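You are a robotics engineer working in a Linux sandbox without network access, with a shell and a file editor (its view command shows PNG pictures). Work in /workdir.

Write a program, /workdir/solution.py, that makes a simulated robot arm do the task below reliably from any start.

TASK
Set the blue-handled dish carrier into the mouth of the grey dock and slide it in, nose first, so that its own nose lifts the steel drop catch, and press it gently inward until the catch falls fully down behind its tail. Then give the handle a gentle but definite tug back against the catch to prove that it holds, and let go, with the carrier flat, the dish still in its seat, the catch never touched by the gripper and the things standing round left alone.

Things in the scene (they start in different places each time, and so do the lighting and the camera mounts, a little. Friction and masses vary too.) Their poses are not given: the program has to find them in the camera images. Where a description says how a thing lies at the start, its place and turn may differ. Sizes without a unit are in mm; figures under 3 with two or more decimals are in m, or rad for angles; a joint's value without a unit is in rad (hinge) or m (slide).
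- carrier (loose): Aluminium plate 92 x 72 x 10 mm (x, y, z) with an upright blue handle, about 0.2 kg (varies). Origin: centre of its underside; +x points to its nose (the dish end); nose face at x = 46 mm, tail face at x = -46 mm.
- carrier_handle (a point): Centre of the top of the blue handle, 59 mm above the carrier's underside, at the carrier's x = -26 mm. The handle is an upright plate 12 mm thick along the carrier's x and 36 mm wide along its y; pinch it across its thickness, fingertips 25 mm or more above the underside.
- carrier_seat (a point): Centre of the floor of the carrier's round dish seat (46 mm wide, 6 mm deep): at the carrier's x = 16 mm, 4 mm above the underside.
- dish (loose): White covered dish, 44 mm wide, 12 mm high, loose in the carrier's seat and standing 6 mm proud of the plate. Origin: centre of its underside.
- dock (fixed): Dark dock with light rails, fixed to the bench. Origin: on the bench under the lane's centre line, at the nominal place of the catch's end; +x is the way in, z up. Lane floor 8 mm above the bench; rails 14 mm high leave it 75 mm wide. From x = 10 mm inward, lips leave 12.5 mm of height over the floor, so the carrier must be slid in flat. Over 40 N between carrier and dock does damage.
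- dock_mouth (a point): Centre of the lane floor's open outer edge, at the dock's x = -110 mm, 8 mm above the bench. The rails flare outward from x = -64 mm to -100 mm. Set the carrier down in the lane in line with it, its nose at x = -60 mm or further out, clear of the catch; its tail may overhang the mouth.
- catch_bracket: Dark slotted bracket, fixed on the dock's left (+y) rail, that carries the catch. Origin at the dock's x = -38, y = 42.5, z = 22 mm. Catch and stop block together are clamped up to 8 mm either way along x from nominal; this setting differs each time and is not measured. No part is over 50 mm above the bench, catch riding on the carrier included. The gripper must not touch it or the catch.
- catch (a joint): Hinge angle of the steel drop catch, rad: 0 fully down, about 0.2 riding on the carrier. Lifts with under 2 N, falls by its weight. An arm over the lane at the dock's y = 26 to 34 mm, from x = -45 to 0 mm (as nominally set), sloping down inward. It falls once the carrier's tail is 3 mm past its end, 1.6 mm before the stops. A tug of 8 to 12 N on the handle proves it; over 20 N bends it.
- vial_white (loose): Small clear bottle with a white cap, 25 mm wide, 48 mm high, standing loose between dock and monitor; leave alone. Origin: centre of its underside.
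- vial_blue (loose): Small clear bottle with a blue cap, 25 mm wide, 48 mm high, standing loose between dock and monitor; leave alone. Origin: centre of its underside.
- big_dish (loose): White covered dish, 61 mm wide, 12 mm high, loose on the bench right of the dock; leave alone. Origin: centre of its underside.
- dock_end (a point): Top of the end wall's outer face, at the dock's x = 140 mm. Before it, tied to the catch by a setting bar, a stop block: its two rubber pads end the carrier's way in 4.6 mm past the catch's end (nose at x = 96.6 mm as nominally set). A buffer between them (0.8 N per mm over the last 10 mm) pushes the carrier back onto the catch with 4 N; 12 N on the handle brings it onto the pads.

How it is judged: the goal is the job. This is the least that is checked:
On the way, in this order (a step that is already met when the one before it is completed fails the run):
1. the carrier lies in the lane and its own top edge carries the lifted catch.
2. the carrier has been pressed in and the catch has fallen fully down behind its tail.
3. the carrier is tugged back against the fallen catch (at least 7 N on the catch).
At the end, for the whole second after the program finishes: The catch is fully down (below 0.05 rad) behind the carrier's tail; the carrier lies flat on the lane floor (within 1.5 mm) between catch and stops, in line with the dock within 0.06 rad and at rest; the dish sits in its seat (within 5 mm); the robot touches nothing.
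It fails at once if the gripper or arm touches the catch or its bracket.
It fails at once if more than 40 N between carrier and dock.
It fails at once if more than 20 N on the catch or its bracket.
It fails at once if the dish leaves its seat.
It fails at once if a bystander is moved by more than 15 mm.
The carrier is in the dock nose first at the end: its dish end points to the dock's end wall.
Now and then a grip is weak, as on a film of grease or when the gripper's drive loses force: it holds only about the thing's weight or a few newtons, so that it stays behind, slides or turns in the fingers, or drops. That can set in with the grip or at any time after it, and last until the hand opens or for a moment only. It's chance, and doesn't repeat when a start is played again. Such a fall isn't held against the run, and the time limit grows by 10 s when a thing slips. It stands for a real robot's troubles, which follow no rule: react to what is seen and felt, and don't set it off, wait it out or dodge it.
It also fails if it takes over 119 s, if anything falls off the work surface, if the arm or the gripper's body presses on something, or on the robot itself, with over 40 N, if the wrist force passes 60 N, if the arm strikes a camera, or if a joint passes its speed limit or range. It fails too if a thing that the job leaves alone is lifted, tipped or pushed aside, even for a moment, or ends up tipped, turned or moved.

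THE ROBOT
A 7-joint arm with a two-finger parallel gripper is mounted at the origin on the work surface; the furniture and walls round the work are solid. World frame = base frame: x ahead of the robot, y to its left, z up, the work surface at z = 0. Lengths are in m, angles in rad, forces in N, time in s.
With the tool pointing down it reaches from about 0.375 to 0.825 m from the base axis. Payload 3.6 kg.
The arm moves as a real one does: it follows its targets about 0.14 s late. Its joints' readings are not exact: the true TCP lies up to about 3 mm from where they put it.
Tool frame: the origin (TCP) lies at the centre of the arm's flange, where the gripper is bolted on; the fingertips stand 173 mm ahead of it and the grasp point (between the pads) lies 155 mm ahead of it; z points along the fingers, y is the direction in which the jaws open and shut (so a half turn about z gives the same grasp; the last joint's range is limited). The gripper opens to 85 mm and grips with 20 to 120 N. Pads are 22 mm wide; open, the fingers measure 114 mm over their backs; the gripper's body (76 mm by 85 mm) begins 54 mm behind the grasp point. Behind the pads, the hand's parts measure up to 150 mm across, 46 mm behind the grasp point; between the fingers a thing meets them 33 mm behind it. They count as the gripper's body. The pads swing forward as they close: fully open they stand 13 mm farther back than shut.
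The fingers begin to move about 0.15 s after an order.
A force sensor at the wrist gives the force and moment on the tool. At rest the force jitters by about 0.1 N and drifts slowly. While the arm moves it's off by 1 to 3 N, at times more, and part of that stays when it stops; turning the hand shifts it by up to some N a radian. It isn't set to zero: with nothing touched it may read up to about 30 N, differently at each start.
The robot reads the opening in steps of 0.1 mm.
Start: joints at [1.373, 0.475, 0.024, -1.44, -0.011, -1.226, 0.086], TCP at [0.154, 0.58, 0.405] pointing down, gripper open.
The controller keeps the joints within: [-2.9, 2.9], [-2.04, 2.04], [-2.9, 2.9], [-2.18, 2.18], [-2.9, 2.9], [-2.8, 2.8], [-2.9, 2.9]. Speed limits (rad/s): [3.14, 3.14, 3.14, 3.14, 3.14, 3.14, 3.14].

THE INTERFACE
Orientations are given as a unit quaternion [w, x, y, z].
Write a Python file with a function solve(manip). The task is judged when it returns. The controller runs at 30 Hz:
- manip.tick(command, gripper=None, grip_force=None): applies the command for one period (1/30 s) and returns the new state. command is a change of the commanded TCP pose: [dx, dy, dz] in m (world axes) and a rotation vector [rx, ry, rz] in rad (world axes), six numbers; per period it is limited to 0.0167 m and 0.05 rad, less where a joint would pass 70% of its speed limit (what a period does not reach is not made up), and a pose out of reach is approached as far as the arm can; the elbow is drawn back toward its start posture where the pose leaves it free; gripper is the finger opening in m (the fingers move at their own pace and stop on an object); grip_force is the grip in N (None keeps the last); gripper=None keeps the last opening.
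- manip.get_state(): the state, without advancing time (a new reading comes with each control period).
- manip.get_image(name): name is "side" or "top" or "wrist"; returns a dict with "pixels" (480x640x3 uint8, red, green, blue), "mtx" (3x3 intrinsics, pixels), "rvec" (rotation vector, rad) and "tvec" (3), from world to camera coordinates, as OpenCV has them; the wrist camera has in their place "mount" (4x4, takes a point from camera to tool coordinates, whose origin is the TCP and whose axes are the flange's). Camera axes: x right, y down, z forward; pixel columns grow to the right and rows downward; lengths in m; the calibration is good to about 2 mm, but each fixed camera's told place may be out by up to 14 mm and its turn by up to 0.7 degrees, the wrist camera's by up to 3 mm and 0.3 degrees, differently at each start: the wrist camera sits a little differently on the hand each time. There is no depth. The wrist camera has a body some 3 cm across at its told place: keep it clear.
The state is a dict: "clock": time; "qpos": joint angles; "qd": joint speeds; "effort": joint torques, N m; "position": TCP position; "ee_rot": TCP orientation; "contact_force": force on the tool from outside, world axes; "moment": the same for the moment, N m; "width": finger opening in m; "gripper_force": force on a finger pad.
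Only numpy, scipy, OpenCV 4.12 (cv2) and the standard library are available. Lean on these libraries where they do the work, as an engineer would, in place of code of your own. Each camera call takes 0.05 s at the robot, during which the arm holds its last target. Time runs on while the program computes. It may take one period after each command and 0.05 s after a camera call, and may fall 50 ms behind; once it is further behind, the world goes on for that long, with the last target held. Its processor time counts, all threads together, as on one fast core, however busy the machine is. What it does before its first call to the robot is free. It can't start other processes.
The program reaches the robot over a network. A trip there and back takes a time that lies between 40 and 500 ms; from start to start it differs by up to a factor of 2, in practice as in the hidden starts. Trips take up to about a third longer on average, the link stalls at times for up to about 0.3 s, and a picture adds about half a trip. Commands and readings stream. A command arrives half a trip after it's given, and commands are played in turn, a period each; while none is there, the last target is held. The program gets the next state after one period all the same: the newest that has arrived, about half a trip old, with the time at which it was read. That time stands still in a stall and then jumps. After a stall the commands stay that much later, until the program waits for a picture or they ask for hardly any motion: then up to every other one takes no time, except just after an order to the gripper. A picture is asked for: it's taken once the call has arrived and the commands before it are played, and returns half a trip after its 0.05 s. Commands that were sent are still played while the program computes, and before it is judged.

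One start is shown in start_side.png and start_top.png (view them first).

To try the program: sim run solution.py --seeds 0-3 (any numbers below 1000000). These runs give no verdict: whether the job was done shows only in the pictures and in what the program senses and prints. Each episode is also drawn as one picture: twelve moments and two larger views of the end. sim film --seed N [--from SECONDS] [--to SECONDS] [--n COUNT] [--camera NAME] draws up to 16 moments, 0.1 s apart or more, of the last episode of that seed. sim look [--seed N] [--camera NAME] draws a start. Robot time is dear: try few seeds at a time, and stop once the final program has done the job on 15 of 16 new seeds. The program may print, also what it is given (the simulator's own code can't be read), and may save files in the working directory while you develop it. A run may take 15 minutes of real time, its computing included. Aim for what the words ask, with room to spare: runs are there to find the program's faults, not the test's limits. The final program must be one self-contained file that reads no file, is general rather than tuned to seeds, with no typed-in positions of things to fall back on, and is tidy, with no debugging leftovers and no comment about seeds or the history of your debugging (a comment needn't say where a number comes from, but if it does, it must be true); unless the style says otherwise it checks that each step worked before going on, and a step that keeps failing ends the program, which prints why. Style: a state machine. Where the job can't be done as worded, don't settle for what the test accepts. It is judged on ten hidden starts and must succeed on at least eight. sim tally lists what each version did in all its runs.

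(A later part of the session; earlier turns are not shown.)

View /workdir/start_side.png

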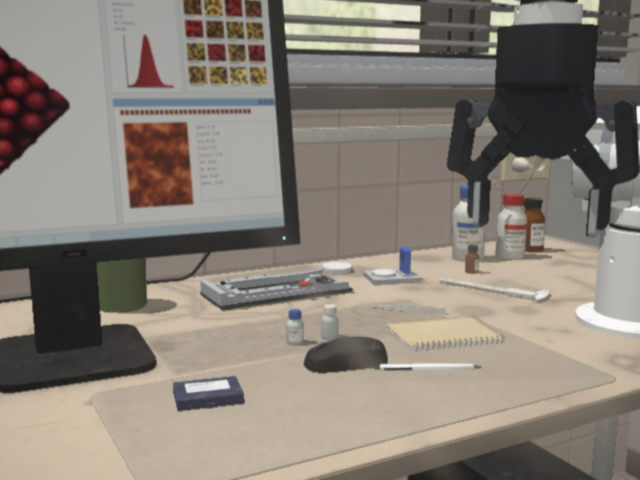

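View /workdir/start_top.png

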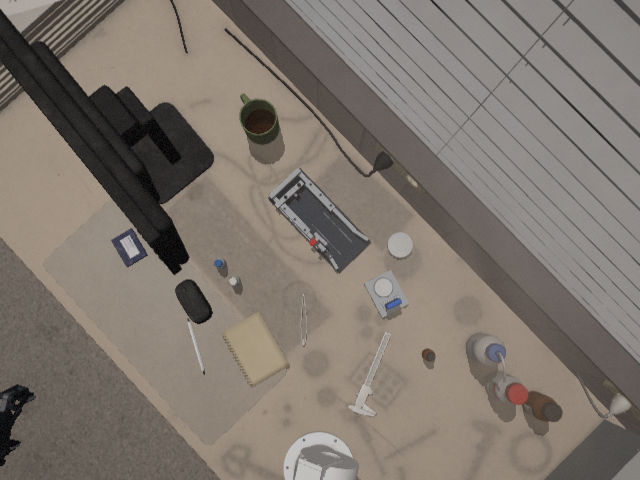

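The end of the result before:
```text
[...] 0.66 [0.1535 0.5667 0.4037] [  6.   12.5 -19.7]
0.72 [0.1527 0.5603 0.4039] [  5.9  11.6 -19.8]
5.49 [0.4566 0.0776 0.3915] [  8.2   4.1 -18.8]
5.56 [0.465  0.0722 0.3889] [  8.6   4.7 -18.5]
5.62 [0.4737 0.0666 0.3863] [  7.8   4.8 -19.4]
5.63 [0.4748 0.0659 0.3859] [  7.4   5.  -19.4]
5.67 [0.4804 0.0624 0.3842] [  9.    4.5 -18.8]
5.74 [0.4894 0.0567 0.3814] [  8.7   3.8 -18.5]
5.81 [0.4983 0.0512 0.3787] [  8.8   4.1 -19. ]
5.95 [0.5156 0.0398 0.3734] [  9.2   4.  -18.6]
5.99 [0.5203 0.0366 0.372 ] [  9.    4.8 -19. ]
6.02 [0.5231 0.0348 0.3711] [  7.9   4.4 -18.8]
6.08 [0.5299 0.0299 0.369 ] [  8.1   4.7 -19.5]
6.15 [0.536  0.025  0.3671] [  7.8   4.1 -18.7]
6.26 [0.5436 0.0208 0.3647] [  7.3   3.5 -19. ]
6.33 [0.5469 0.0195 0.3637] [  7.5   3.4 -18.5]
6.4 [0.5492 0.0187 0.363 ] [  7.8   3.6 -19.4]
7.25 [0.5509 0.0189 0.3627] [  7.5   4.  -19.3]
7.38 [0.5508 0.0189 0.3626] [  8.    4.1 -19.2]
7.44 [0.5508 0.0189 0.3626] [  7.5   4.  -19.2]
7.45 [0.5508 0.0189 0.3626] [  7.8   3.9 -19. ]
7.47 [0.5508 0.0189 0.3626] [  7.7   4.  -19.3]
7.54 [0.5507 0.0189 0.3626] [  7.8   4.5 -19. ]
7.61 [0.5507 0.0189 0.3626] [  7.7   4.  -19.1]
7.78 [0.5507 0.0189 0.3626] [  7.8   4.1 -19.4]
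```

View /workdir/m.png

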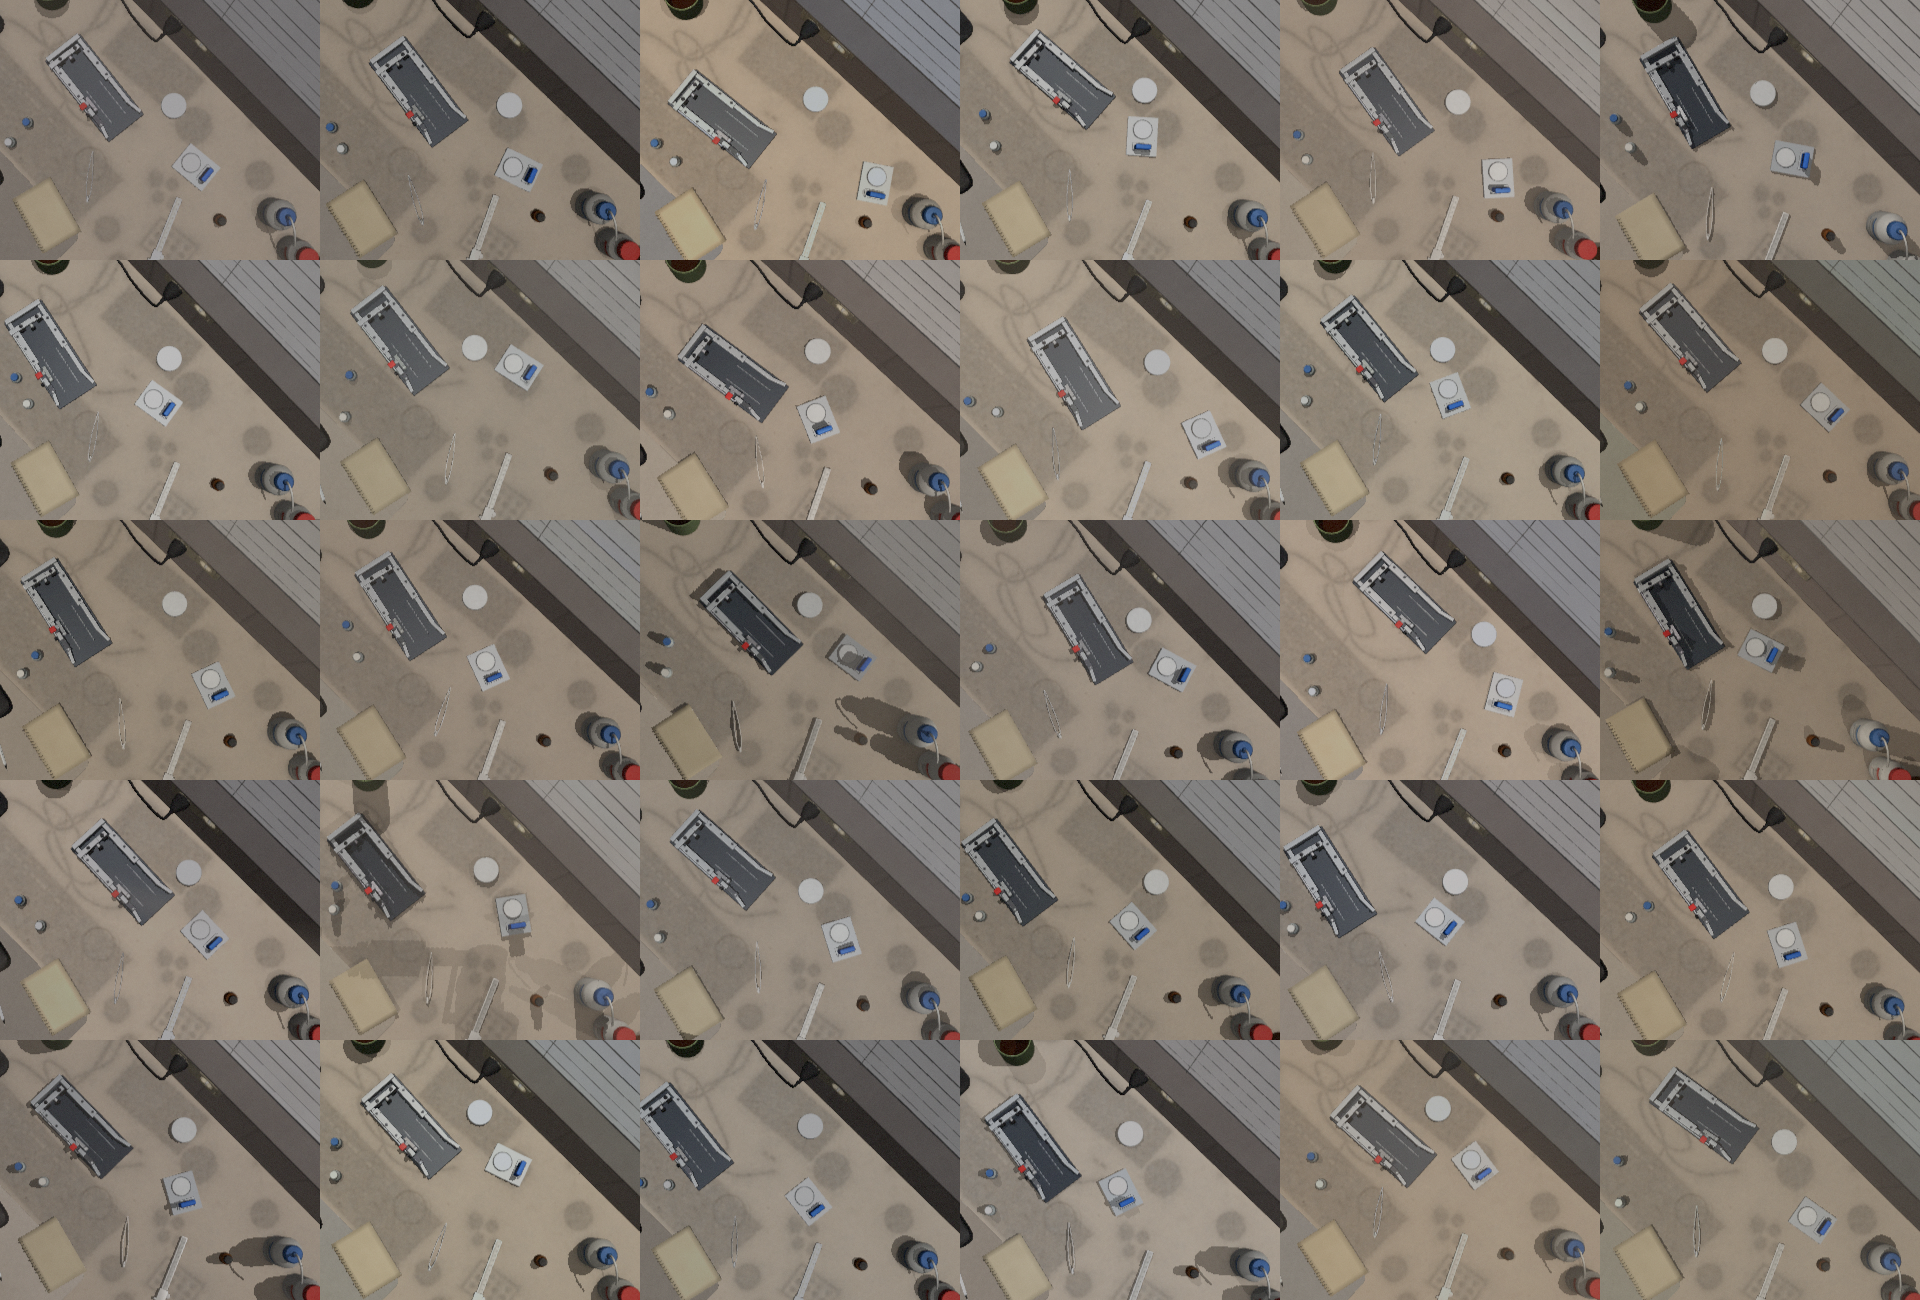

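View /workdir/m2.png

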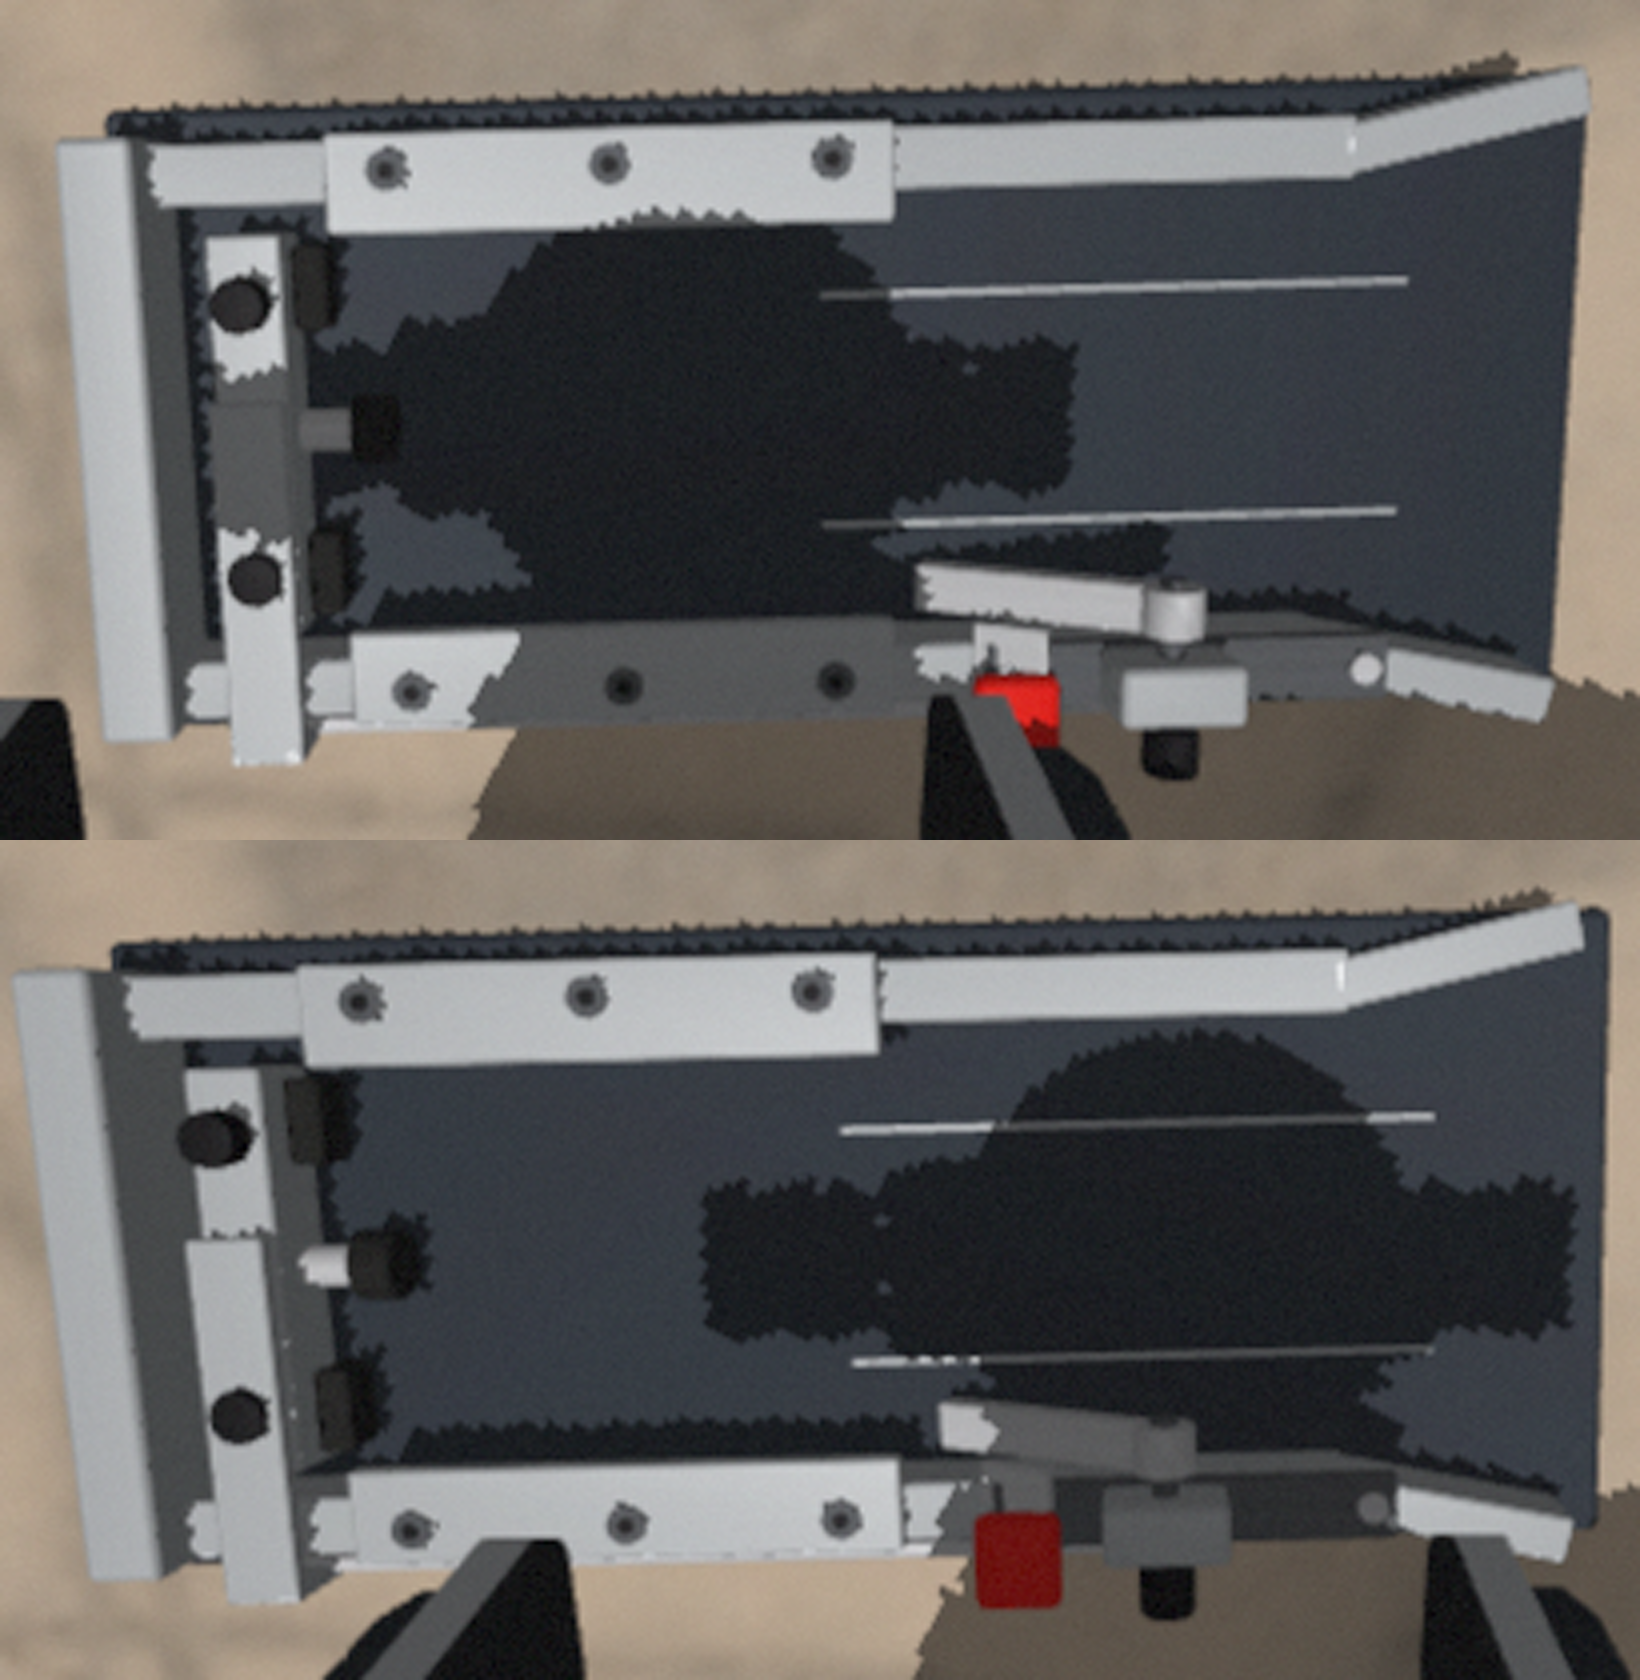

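```bash
cd /workdir; cat > g2.py <<'E'
import pickle,cv2,numpy as np
from scipy.spatial.transform import Rotation as Ro
from scipy.optimize import least_squares
np.set_printoptions(precision=4,suppress=True,linewidth=150)
L,I=pickle.load(open('d/p1.pkl','rb'))
Q=np.array([s['qpos'] for s in L[::3]]);P=np.array([s['position'] for s in L[::3]]);RR=Ro.from_quat([s['ee_rot'] for s in L[::3]],scalar_first=True)
def chain(Q,sg):
    Rs=[];R=Ro.identity(len(Q))
    for j,a in enumerate('zyzyzyz'):
        R=R*Ro.from_euler(a,(Q[:,j]*sg[j])[:,None]);Rs.append(R)
    return Rs
import itertools
best=min(itertools.product([1,-1],repeat=7),key=lambda sg:np.std((chain(Q,sg)[-1].inv()*RR).as_matrix(),0).sum())
Rs=chain(Q,best);print(best,np.std((Rs[-1].inv()*RR).as_matrix(),0).sum(),(Rs[-1].inv()*RR)[0].as_matrix())
A=np.concatenate([R.as_matrix() for R in Rs],2).reshape(-1,21)
x=np.linalg.lstsq(A,P.ravel(),rcond=1e-6)[0];print(x.reshape(7,3),np.abs(A@x-P.ravel()).max())
def cam(k):
    im,s=I[k];T=np.eye(4);T[:3,:3]=Ro.from_quat(s['ee_rot'],scalar_first=True).as_matrix();T[:3,3]=s['position']
    return np.array(im['mtx']),T@np.array(im['mount'])
def ray(k,u,v):
    K,T=cam(k);d=T[:3,:3]@np.linalg.solve(K,[u,v,1]);return T[:3,3],d/np.linalg.norm(d)
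def tri(*rs):
    A=0;B=0
    for o,d in rs:
        M=np.eye(3)-np.outer(d,d);A=A+M;B=B+M@o
    return np.linalg.solve(A,B)
F=dict(b1=((386,170),(359,1002)),b2=((609,163),(586,997)),b3=((832,158),(812,991)),b4=((411,692),(410,1530)),b5=((624,686),(626,1524)),b6=((836,681),(840,1519)),
l1a=((821,296),(840,1131)),l1b=((1408,280),(1435,1115)),l2a=((823,525),(852,1363)),l2b=((1396,510),(1433,1350)),
e1=((58,141),(14,972)),e2=((107,741),(90,1580)),e3=((128,139),(87,970)),lip1=((329,233),(304,1068)),lip2=((893,218),(878,1053)),lip3=((892,120),(876,953)),lip4=((353,635),(350,1473)),
r1=((1354,116),(1344,950)),r2=((1354,176),(1346,1010)),f1=((1584,67),(1577,903)),f2=((1588,113),(1583,945)),red=((1058,683),(1060,1516)),c=((917,564),(940,1403)),base=((108,115),(113,944)))
X={n:tri(ray(3,160+(a[0]+.5)/4-.5,140+(a[1]+.5)/4-.5),ray(1,35+(b[0]+.5)/4-.5,140+(b[1]-840+.5)/4-.5)) for n,(a,b) in F.items()}
u=X['b1']+X['b4']-X['b3']-X['b6']+X['l1a']+X['l2a']-X['l1b']-X['l2b'];yaw=np.arctan2(u[1],u[0]);R=Ro.from_euler('z',yaw).as_matrix()
o=np.array([(R.T@X['lip2'])[0]-.01,np.mean([(R.T@X['b%d'%i])[1] for i in range(1,7)]),0]);print(R@o,yaw)
for n in X: print(n,((R.T@X[n]-o)*1e3).round(1))
def pl(k,u,v,z):
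    o,d=ray(k,u,v);return o+d*(z-o[2])/d[2]
a,b=pl(6,0,187,0),pl(6,620,0,0);t=(a-b)/np.linalg.norm(a-b);n=np.array([t[1],-t[0],0]);print('wall',n,n@a)
c=tri(ray(0,122,118),ray(1,35,93));print('cable',c,n@c)
out=[]
for k,z in((4,.008),(4,.0235),(1,.0235)):
    K,T=cam(k);gx,gy=np.meshgrid(np.arange(-130,160,.2),np.arange(-65,65,.2))
    p=(np.stack([gx/1e3,gy/1e3,0*gx+z],-1)+o)@R.T;q=(p-T[:3,3])@T[:3,:3]@K.T
    im=cv2.remap(I[k][0]['pixels'][:,:,::-1].copy(),(q[...,0]/q[...,2]).astype('f4'),(q[...,1]/q[...,2]).astype('f4'),cv2.INTER_CUBIC)
    im[25::50,::3]=(0,255,0);im[::3,::50]=(0,255,0);im[325]=im[:,650][0]=(0,0,255);im[:,650]=(0,0,255);out.append(im)
cv2.imwrite('m.png',np.vstack(out))
z=lambda a,f:cv2.resize(a,None,fx=f,fy=f,interpolation=cv2.INTER_CUBIC)
row=[]
for k,(x0,y0) in((6,(230,110)),(7,(215,150)),(8,(280,160))):
    a=I[k][0]['pixels'][y0:y0+160,x0:x0+160,::-1];f=a.astype('f4')+4
    c=np.clip(128+250*np.log(f[...,0]/f[...,2]),0,255).astype('u1')
    row.append(np.vstack([z(a,4),z(cv2.merge([c]*3),4)]))
cv2.imwrite('m2.png',np.hstack(row))
E
python3 g2.py
```

View /workdir/m.png

View /workdir/m2.png

```text
(1, 1, 1, -1, 1, -1, 1) 1.2338779102594093e-14 [[-1.     -0.0004  0.    ]
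 [ 0.0004 -1.      0.    ]
 [ 0.      0.      1.    ]]
[[-0.      0.0354  0.2478]
 [-0.      0.0354  0.2443]
 [ 0.     -0.0304  0.2443]
 [-0.     -0.0304  0.198 ]
 [ 0.     -0.0279  0.198 ]
 [ 0.     -0.0279  0.0715]
 [-0.     -0.      0.0715]] 5.551115123125783e-16
[ 0.5868 -0.0162  0.    ] 0.5425680644459709
b1 [ 88.3 -41.8  30.1]
b2 [ 54.1 -42.1  28.7]
b3 [ 19.6 -42.2  27.7]
b4 [88.4 41.9 29.2]
b5 [53.9 42.  28.3]
b6 [19.3 42.1 27.9]
l1a [ 19.5 -19.7  12.1]
l1b [-80.7 -20.    8.7]
l2a [19.3 19.8 12.2]
l2b [-80.7  20.3   8.9]
e1 [135.8 -47.1  35.9]
e2 [135.4  46.5  36.3]
e3 [125.8 -47.2  34.8]
lip1 [ 97.5 -32.2  30.4]
lip2 [ 10.  -32.6  26.8]
lip3 [  9.9 -47.9  25.2]
lip4 [97.4 32.4 28.8]
r1 [-63.3 -47.   23.1]
r2 [-63.5 -37.7  23.5]
f1 [-100.4  -53.8   20.9]
f2 [-101.5  -46.9   21.2]
red [-16.4  42.4  29.3]
c [ 4.  26.  16.4]
base [136.1 -52.3  13.5]
wall [ 0.7199 -0.694   0.    ] 0.559040824565138
cable [ 0.7453 -0.0286  0.0388] 0.5563946571359532
```

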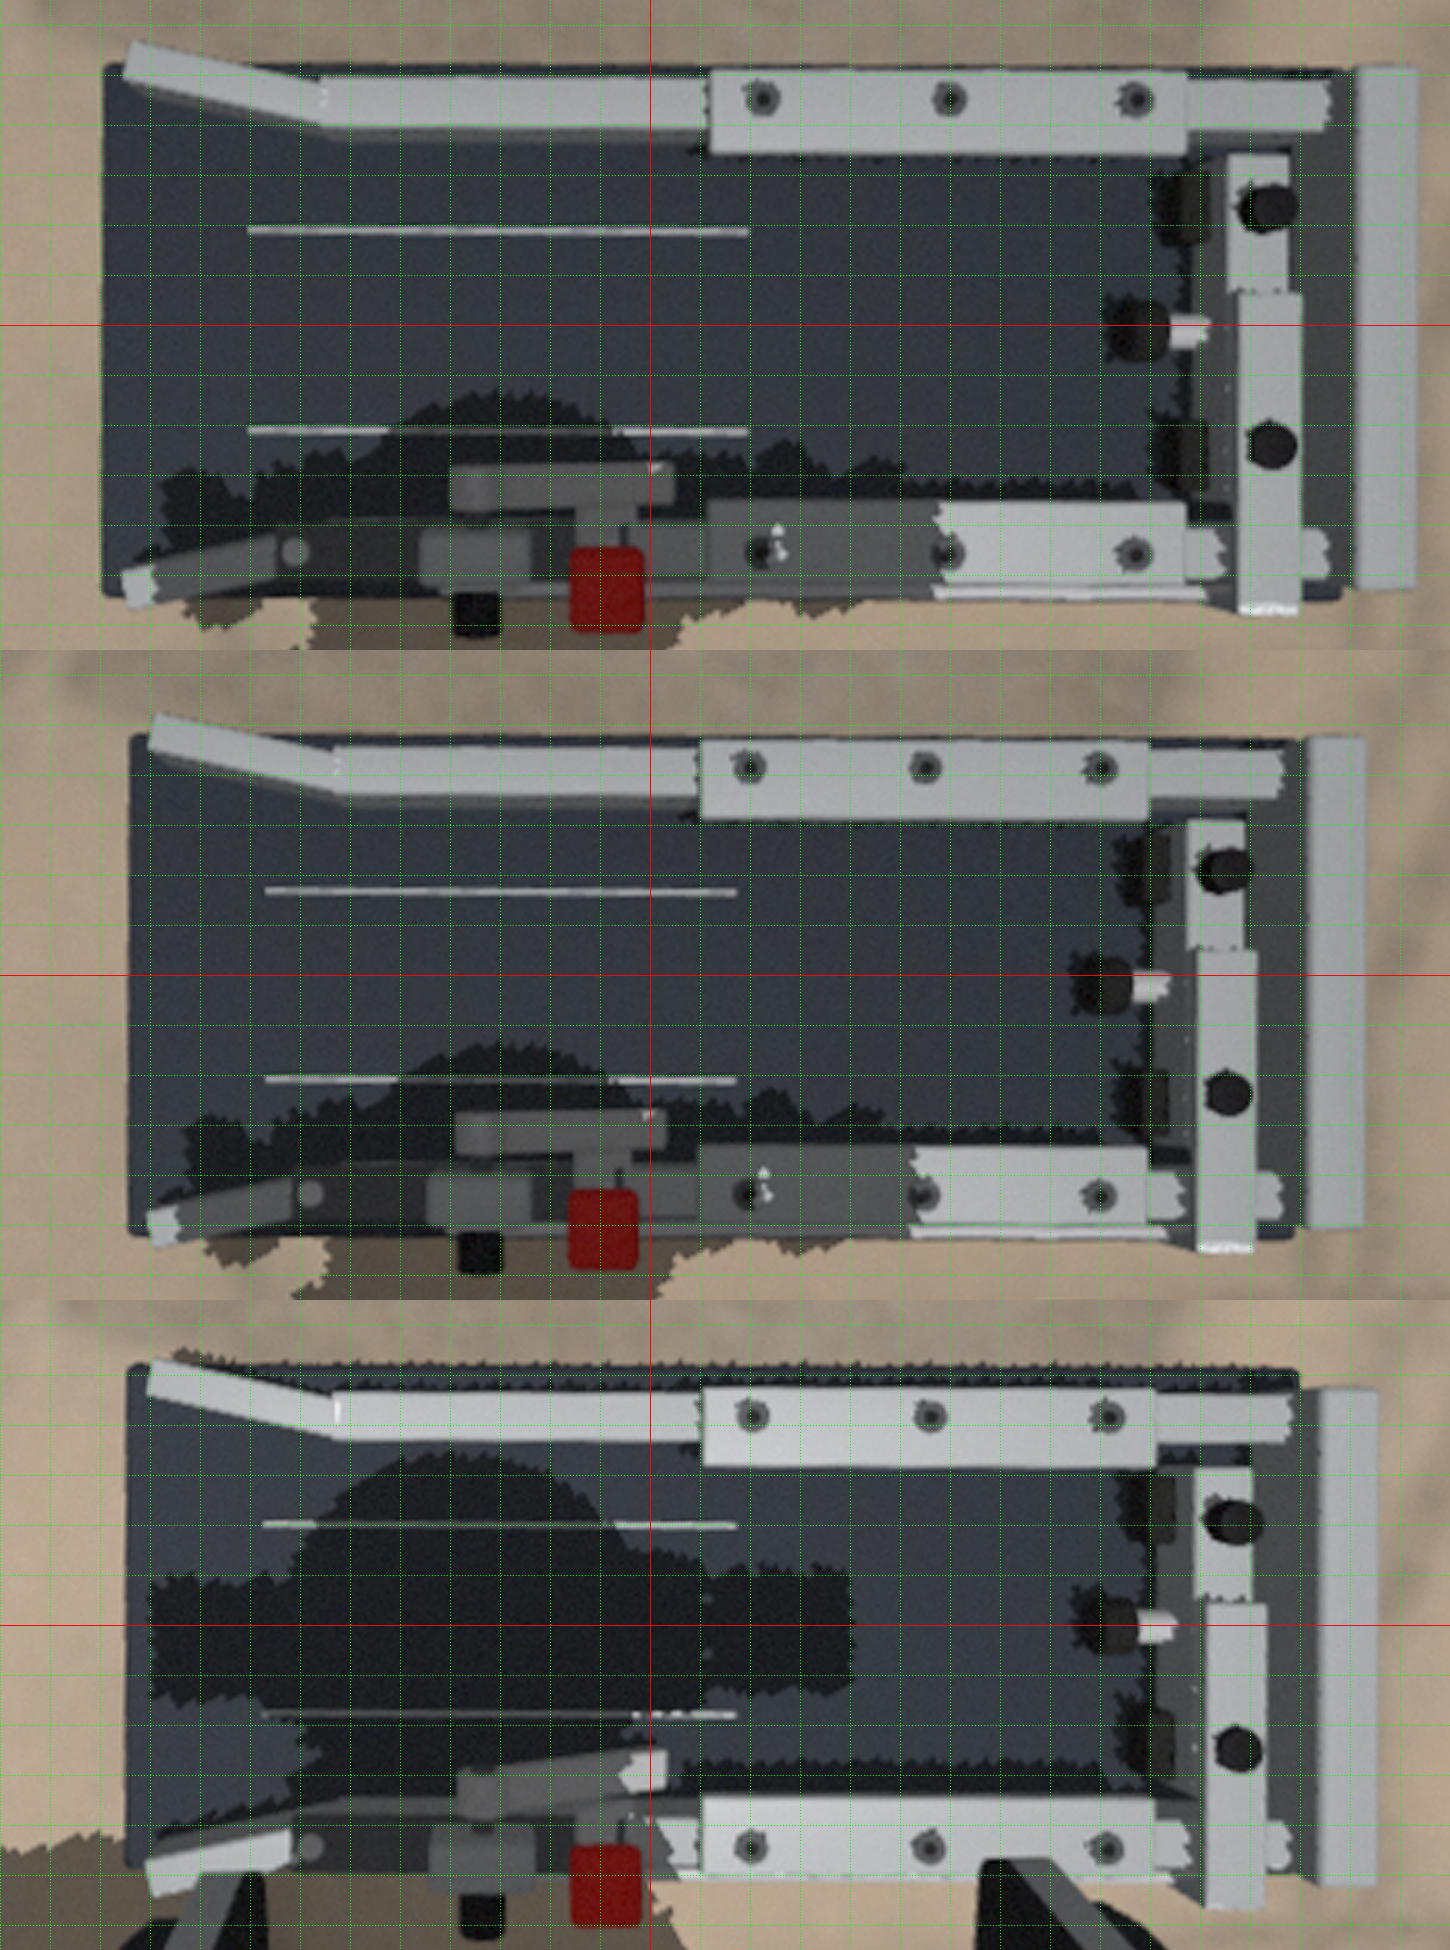

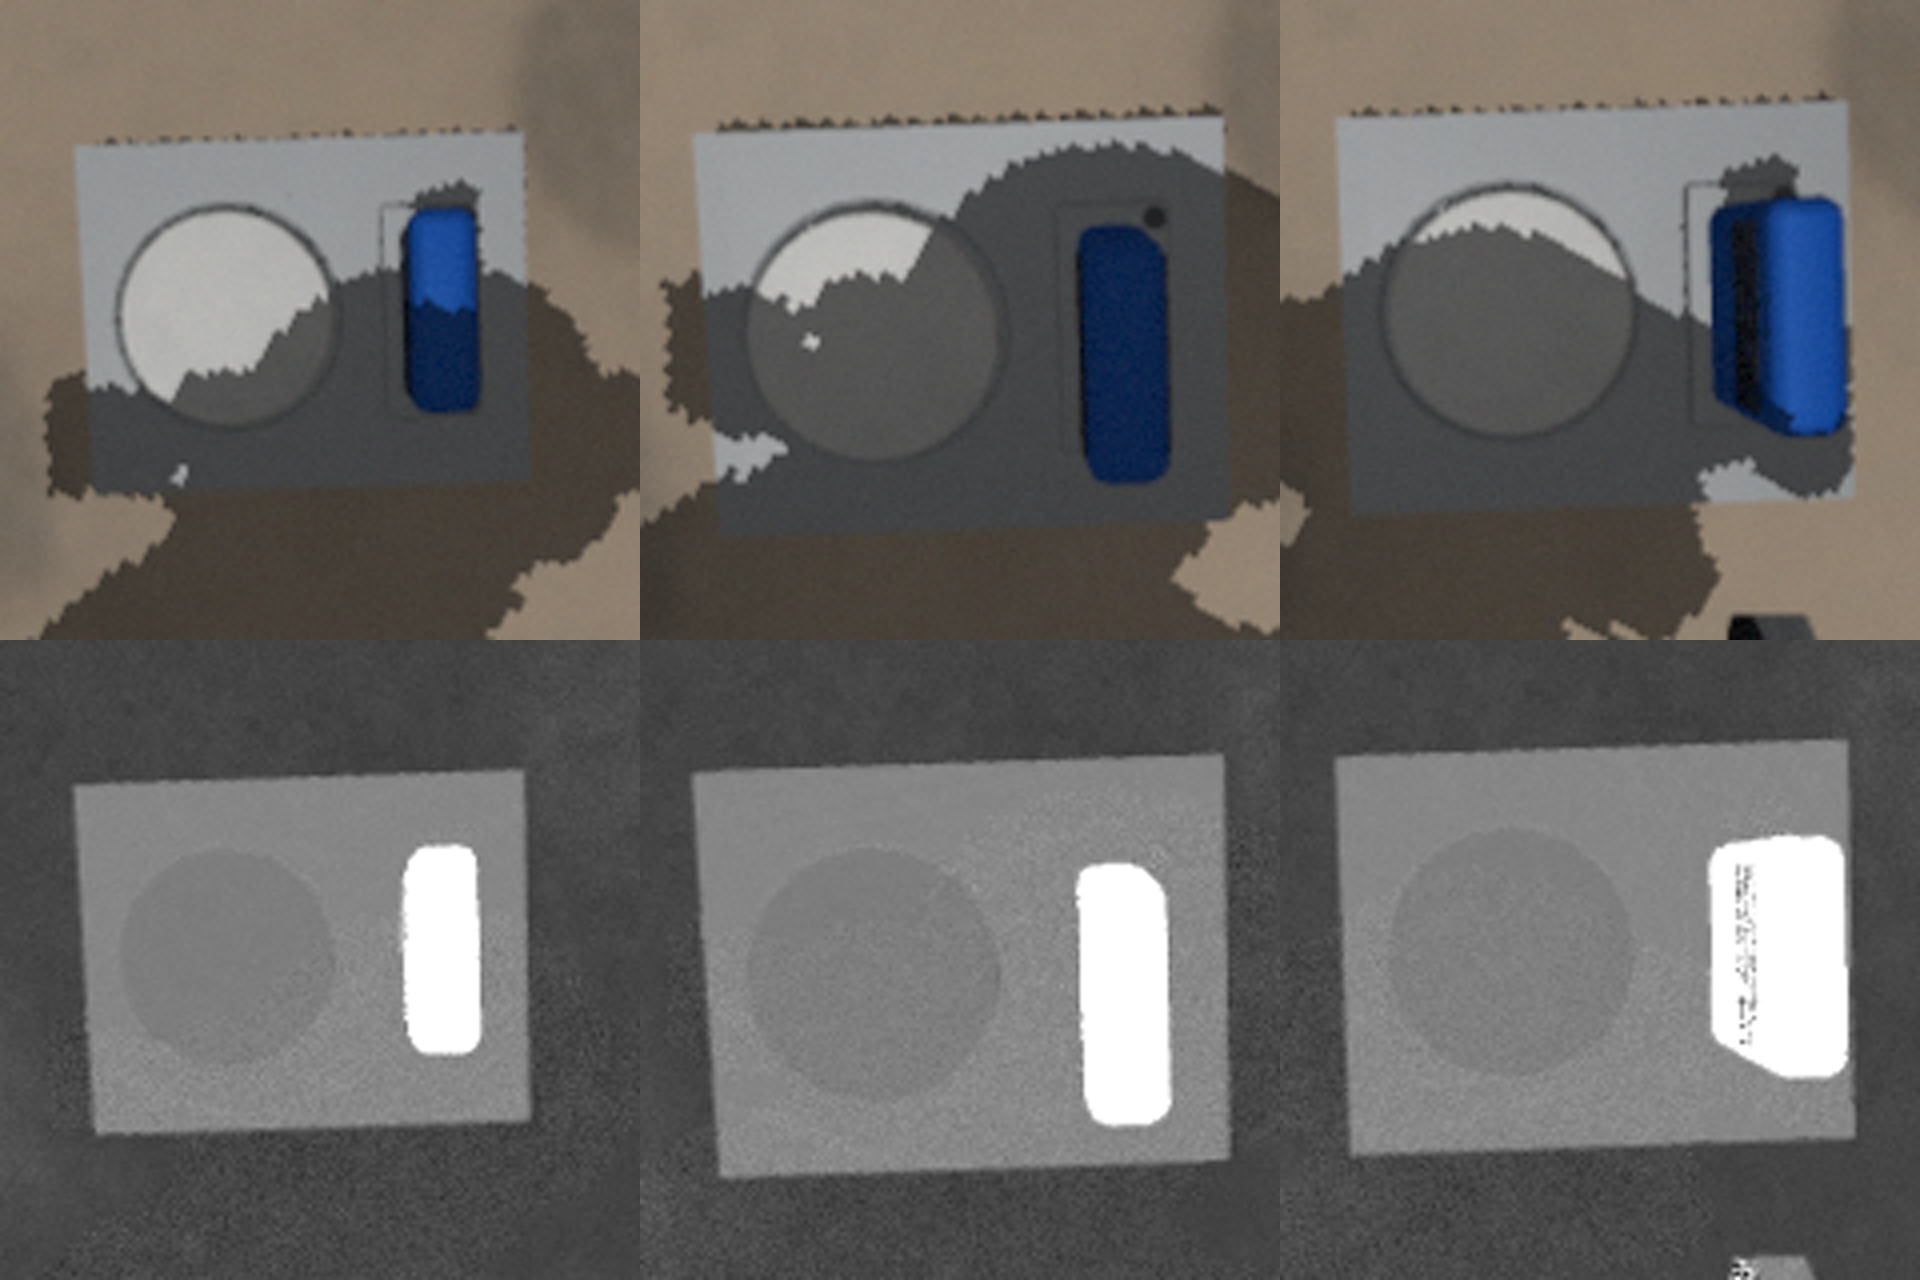

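```bash
cd /workdir; python3 -c "
import pickle,cv2,numpy as np
np.set_printoptions(precision=4,suppress=True,linewidth=170)
L,I=pickle.load(open('d/p1.pkl','rb'))
for s in L[20:150:6]+L[285:460:3]: print(round(s['clock'],2),s['position'],s['qpos'],s['contact_force'].round(1))"
```

```text
0.47 [0.1534 0.5801 0.4027] [ 1.3725  0.4772  0.0234 -1.4424 -0.0082 -1.2226  0.0921] [  6.4  12.2 -20.1]
0.66 [0.1535 0.5667 0.4037] [ 1.38    0.4543  0.0064 -1.4779 -0.0034 -1.2097  0.1288] [  6.   12.5 -19.7]
0.82 [0.1503 0.5467 0.4041] [ 1.3964  0.4197 -0.0184 -1.5326  0.0068 -1.189   0.1897] [  5.8  11.7 -19.6]
1.02 [0.1458 0.5152 0.4041] [ 1.4222  0.3667 -0.0559 -1.6156  0.0193 -1.1592  0.2894] [  8.6  12.4 -19.9]
1.25 [0.1405 0.4758 0.4039] [ 1.4546  0.3006 -0.0991 -1.7142  0.0285 -1.1274  0.4161] [  7.3  11.3 -19.8]
1.45 [0.1361 0.4435 0.4037] [ 1.4801  0.2463 -0.1302 -1.7904  0.0306 -1.1085  0.5226] [  7.9  10.  -19.8]
1.69 [0.1322 0.4169 0.4034] [ 1.4992  0.1999 -0.1517 -1.8518  0.0306 -1.0952  0.6139] [  8.2  10.2 -20.2]
1.89 [0.1311 0.4094 0.4029] [ 1.5036  0.1861 -0.1556 -1.8705  0.0281 -1.0889  0.6412] [  8.8  10.7 -19.8]
2.02 [0.1318 0.4076 0.4026] [ 1.5051  0.184  -0.1595 -1.8741  0.0278 -1.0874  0.6492] [  8.5  11.1 -20.1]
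2.19 [0.146  0.4    0.4027] [ 1.483   0.1811 -0.1748 -1.8787  0.028  -1.0832  0.6661] [  7.8  10.6 -20. ]
2.5 [0.1917 0.3732 0.403 ] [ 1.4068  0.179  -0.2274 -1.8837  0.0397 -1.0831  0.7172] [  8.5   9.8 -20.1]
2.68 [0.2231 0.3524 0.4028] [ 1.3489  0.1819 -0.2636 -1.8834  0.0489 -1.0834  0.7514] [  9.1   9.1 -20.8]
2.89 [0.2577 0.3314 0.4027] [ 1.2797  0.1954 -0.2981 -1.8709  0.0603 -1.0859  0.7868] [  9.5   7.5 -19.3]
3.05 [0.2813 0.3172 0.4029] [ 1.227   0.2078 -0.3158 -1.8578  0.0676 -1.0881  0.8087] [ 10.7   6.7 -19.1]
3.23 [0.2956 0.3105 0.4027] [ 1.1925  0.219  -0.321  -1.8456  0.0725 -1.0903  0.8259] [  9.9   7.1 -19.5]
3.45 [0.3017 0.3071 0.4025] [ 1.1705  0.2216 -0.3153 -1.8424  0.0729 -1.0911  0.8372] [  9.3   7.9 -19.6]
3.62 [0.3066 0.3004 0.4022] [ 1.1526  0.2191 -0.3152 -1.846   0.0714 -1.0891  0.8475] [  9.4   7.7 -20.8]
3.82 [0.3234 0.2706 0.4024] [ 1.0981  0.2088 -0.3369 -1.8602  0.0713 -1.0875  0.8656] [ 10.7   7.6 -19.9]
4.01 [0.3451 0.2331 0.4028] [ 1.0269  0.2052 -0.3692 -1.8673  0.0756 -1.0859  0.8833] [  9.5   7.8 -20.1]
4.27 [0.3749 0.1758 0.4028] [ 0.9097  0.2116 -0.414  -1.8649  0.0903 -1.0878  0.9005] [  9.5   4.9 -19.4]
4.5 [0.394  0.1435 0.4028] [ 0.8316  0.2277 -0.434  -1.8493  0.1029 -1.0887  0.9083] [  9.4   5.6 -20.1]
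4.7 [0.4108 0.1135 0.4027] [ 0.7521  0.2443 -0.4422 -1.8316  0.1119 -1.0915  0.9161] [  9.2   3.5 -19.6]
11.03 [0.5186 0.001  0.2726] [ 0.3073  0.5149 -0.2349 -1.8449 -0.072  -0.7264  1.2048] [  7.8   3.5 -18.6]
11.11 [ 0.5134 -0.0029  0.2727] [ 0.3038  0.5069 -0.237  -1.8594 -0.0733 -0.7192  1.2013] [  7.6   3.3 -19.4]
11.21 [ 0.5081 -0.0068  0.2727] [ 0.2999  0.4988 -0.2388 -1.8741 -0.0749 -0.7118  1.1977] [  7.3   4.4 -19.6]
11.32 [ 0.5036 -0.0101  0.2727] [ 0.296   0.4919 -0.2397 -1.8864 -0.0766 -0.7058  1.1951] [  7.1   3.4 -19.1]
11.42 [ 0.5015 -0.0122  0.2727] [ 0.2928  0.4885 -0.2398 -1.8924 -0.0782 -0.7029  1.1944] [  7.5   2.9 -19.4]
12.34 [ 0.5007 -0.0111  0.2726] [ 0.2873  0.4843 -0.229  -1.8974 -0.0871 -0.7015  1.2013] [  8.    3.8 -19.2]
12.45 [ 0.5007 -0.0111  0.2726] [ 0.2873  0.4843 -0.229  -1.8974 -0.0871 -0.7015  1.2014] [  7.8   3.8 -19.1]
12.57 [ 0.5007 -0.0111  0.2726] [ 0.2873  0.4843 -0.229  -1.8974 -0.0871 -0.7015  1.2014] [  7.9   4.  -19.3]
12.67 [ 0.5007 -0.0111  0.2726] [ 0.2873  0.4843 -0.229  -1.8974 -0.0871 -0.7015  1.2014] [  7.7   3.8 -19.1]
12.76 [ 0.5007 -0.0111  0.2726] [ 0.2873  0.4843 -0.2289 -1.8974 -0.0871 -0.7015  1.2014] [  7.9   3.8 -19. ]
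12.86 [ 0.5008 -0.0111  0.2726] [ 0.2869  0.4843 -0.2283 -1.8974 -0.0875 -0.7015  1.202 ] [  7.9   3.8 -19.3]
12.9 [ 0.5008 -0.0109  0.2725] [ 0.2867  0.4843 -0.2277 -1.8974 -0.0879 -0.7015  1.2027] [  7.9   3.9 -19. ]
12.97 [ 0.5014 -0.0101  0.2728] [ 0.2866  0.4844 -0.2258 -1.8957 -0.0883 -0.7032  1.2049] [  7.1   3.4 -19. ]
13.07 [ 0.507  -0.0072  0.274 ] [ 0.2866  0.4897 -0.2212 -1.8811 -0.0895 -0.7105  1.2104] [  7.8   4.1 -18.8]
13.23 [0.5237 0.0014 0.2736] [ 0.287   0.5141 -0.2085 -1.8367 -0.0915 -0.7331  1.2257] [  7.5   3.8 -19.4]
13.37 [0.5418 0.0117 0.2733] [ 0.2886  0.5405 -0.195  -1.7871 -0.0938 -0.7585  1.2417] [  7.7   4.1 -19.5]
13.46 [0.5556 0.0197 0.2732] [ 0.2897  0.5608 -0.1847 -1.748  -0.0959 -0.7787  1.2534] [  7.5   4.3 -18.1]
13.56 [0.5708 0.0286 0.2731] [ 0.2905  0.5832 -0.1733 -1.7044 -0.0986 -0.8009  1.2658] [  7.9   4.1 -19.3]
13.64 [0.5817 0.0352 0.2731] [ 0.2911  0.5999 -0.1649 -1.6715 -0.1008 -0.8186  1.2749] [  7.    3.8 -19.6]
13.74 [0.5946 0.0429 0.2731] [ 0.2911  0.6196 -0.1548 -1.6324 -0.1039 -0.8391  1.2851] [  7.3   4.1 -18.7]
13.81 [0.602  0.0475 0.273 ] [ 0.2913  0.6311 -0.1488 -1.6096 -0.1059 -0.8511  1.2909] [  7.1   3.5 -18.7]
13.91 [0.611  0.0533 0.273 ] [ 0.2915  0.6453 -0.1412 -1.5812 -0.1089 -0.8662  1.2982] [  7.6   3.6 -18.8]
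14.02 [0.6168 0.0578 0.2728] [ 0.2926  0.6547 -0.1359 -1.5627 -0.1112 -0.8762  1.3031] [  7.7   4.  -18.7]
14.12 [0.6192 0.0605 0.2727] [ 0.2937  0.6587 -0.1328 -1.5546 -0.1129 -0.8809  1.3058] [  8.    3.8 -18.8]
15.07 [0.6214 0.0572 0.2722] [ 0.2803  0.6598 -0.1212 -1.5518 -0.1223 -0.883   1.3135] [  7.7   3.8 -19. ]
15.18 [0.6214 0.0575 0.2722] [ 0.2807  0.6598 -0.1212 -1.5518 -0.1223 -0.883   1.3135] [  7.6   3.9 -18.9]
15.26 [0.6214 0.058  0.2722] [ 0.2814  0.6598 -0.1212 -1.5518 -0.1223 -0.883   1.3135] [  7.5   3.8 -19.1]
15.36 [0.6213 0.0584 0.2722] [ 0.2822  0.6598 -0.1212 -1.5519 -0.1223 -0.883   1.3135] [  7.8   3.6 -19.1]
15.47 [0.621  0.0587 0.2719] [ 0.2827  0.6598 -0.1212 -1.5527 -0.1223 -0.883   1.3135] [  7.7   3.6 -19.2]
15.57 [0.6204 0.0588 0.2718] [ 0.2831  0.6591 -0.1209 -1.5542 -0.1233 -0.883   1.3145] [  7.5   3.5 -18.8]
15.68 [0.6198 0.0589 0.2721] [ 0.2837  0.6577 -0.1209 -1.5562 -0.1244 -0.8827  1.3158] [  8.4   3.8 -19.1]
15.78 [0.6175 0.0586 0.272 ] [ 0.2858  0.654  -0.1224 -1.5647 -0.1278 -0.8765  1.3201] [  8.6   3.8 -19.3]
15.88 [0.6128 0.0592 0.2722] [ 0.2953  0.6474 -0.1296 -1.5803 -0.1335 -0.8661  1.3279] [  8.2   4.  -19. ]
15.97 [0.6053 0.0604 0.2724] [ 0.3112  0.6373 -0.1418 -1.6047 -0.1427 -0.85    1.3406] [  7.9   4.4 -19.2]
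16.05 [0.5983 0.0613 0.2725] [ 0.3264  0.6283 -0.1534 -1.6271 -0.1513 -0.8353  1.3527] [  7.9   3.3 -18.9]
16.15 [0.5878 0.0628 0.2726] [ 0.3498  0.6152 -0.1711 -1.6604 -0.1648 -0.8139  1.3717] [  8.3   3.9 -19.4]
16.24 [0.5773 0.0641 0.2727] [ 0.3738  0.6029 -0.1892 -1.6928 -0.1787 -0.7933  1.3916] [  8.1   3.5 -18.9]
16.34 [0.5659 0.0655 0.2727] [ 0.4011  0.59   -0.2097 -1.7278 -0.1948 -0.7714  1.4146] [  8.1   3.3 -18.7]
16.48 [0.5517 0.0676 0.2728] [ 0.4372  0.5749 -0.2359 -1.7701 -0.2156 -0.7454  1.4448] [  7.5   4.1 -18.6]
16.58 [0.5425 0.0705 0.2728] [ 0.464   0.5659 -0.2531 -1.7963 -0.2294 -0.7298  1.4647] [  7.1   3.7 -18.7]
16.68 [0.5373 0.0721 0.2727] [ 0.4797  0.561  -0.2632 -1.8118 -0.2384 -0.7186  1.4777] [  7.3   4.2 -18.5]
16.75 [0.5341 0.0711 0.2727] [ 0.486   0.5582 -0.2696 -1.8207 -0.2435 -0.7151  1.4851] [  7.1   4.1 -18.4]
16.85 [0.5316 0.0703 0.2727] [ 0.491   0.5556 -0.2745 -1.8286 -0.2484 -0.7103  1.492 ] [  7.6   4.  -18.2]
17.84 [0.5307 0.0688 0.2726] [ 0.4876  0.5531 -0.2719 -1.8332 -0.2551 -0.7082  1.4989] [  7.6   3.9 -18.6]
17.94 [0.5307 0.0688 0.2726] [ 0.4876  0.5531 -0.2718 -1.8333 -0.2551 -0.7082  1.4989] [  7.6   3.7 -18.6]
18.06 [0.5307 0.0688 0.2726] [ 0.4876  0.5531 -0.2718 -1.8333 -0.2551 -0.7082  1.4989] [  7.7   3.7 -18.8]
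18.16 [0.5307 0.0688 0.2726] [ 0.4876  0.5531 -0.2718 -1.8333 -0.2551 -0.7082  1.4989] [  7.6   3.8 -18.4]
18.26 [0.5307 0.0689 0.2726] [ 0.4874  0.5531 -0.2715 -1.8333 -0.2551 -0.7082  1.4989] [  7.6   3.7 -18.5]
18.35 [0.5308 0.0688 0.2726] [ 0.487   0.553  -0.271  -1.8333 -0.2555 -0.7082  1.4989] [  7.9   3.8 -18.6]
18.38 [0.5307 0.0688 0.2726] [ 0.4867  0.5528 -0.2706 -1.8336 -0.2556 -0.7082  1.4982] [  7.6   4.  -18.2]
18.51 [0.5302 0.0678 0.2727] [ 0.4797  0.5491 -0.264  -1.8366 -0.2565 -0.7065  1.4811] [  7.6   4.2 -18.4]
18.63 [0.5294 0.0649 0.273 ] [ 0.4626  0.5411 -0.2493 -1.8431 -0.2573 -0.7016  1.4407] [  7.7   4.6 -19. ]
18.73 [0.5283 0.0613 0.2733] [ 0.4413  0.5315 -0.2314 -1.8506 -0.2574 -0.6965  1.39  ] [  8.    4.6 -18.2]
18.83 [0.527  0.0566 0.2739] [ 0.4135  0.5196 -0.208  -1.8596 -0.2574 -0.691   1.3231] [  8.    5.6 -18.5]
18.96 [0.525  0.0494 0.2747] [ 0.3697  0.5025 -0.1719 -1.8721 -0.2537 -0.6853  1.2173] [  8.7   5.1 -18.6]
19.06 [0.5231 0.0429 0.2754] [ 0.3283  0.4879 -0.1383 -1.8823 -0.2463 -0.6828  1.1189] [  8.5   4.6 -18.5]
19.15 [0.5212 0.0364 0.276 ] [ 0.2865  0.4745 -0.1047 -1.891  -0.2367 -0.6826  1.0187] [  8.6   4.5 -18.6]
19.25 [0.5192 0.0289 0.2768] [ 0.2379  0.4606 -0.0664 -1.8994 -0.2233 -0.6844  0.901 ] [  8.1   5.6 -18.8]
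19.36 [0.5167 0.0205 0.2777] [ 0.1838  0.4469 -0.0247 -1.9068 -0.206  -0.6928  0.7673] [  8.9   5.3 -20.6]
```

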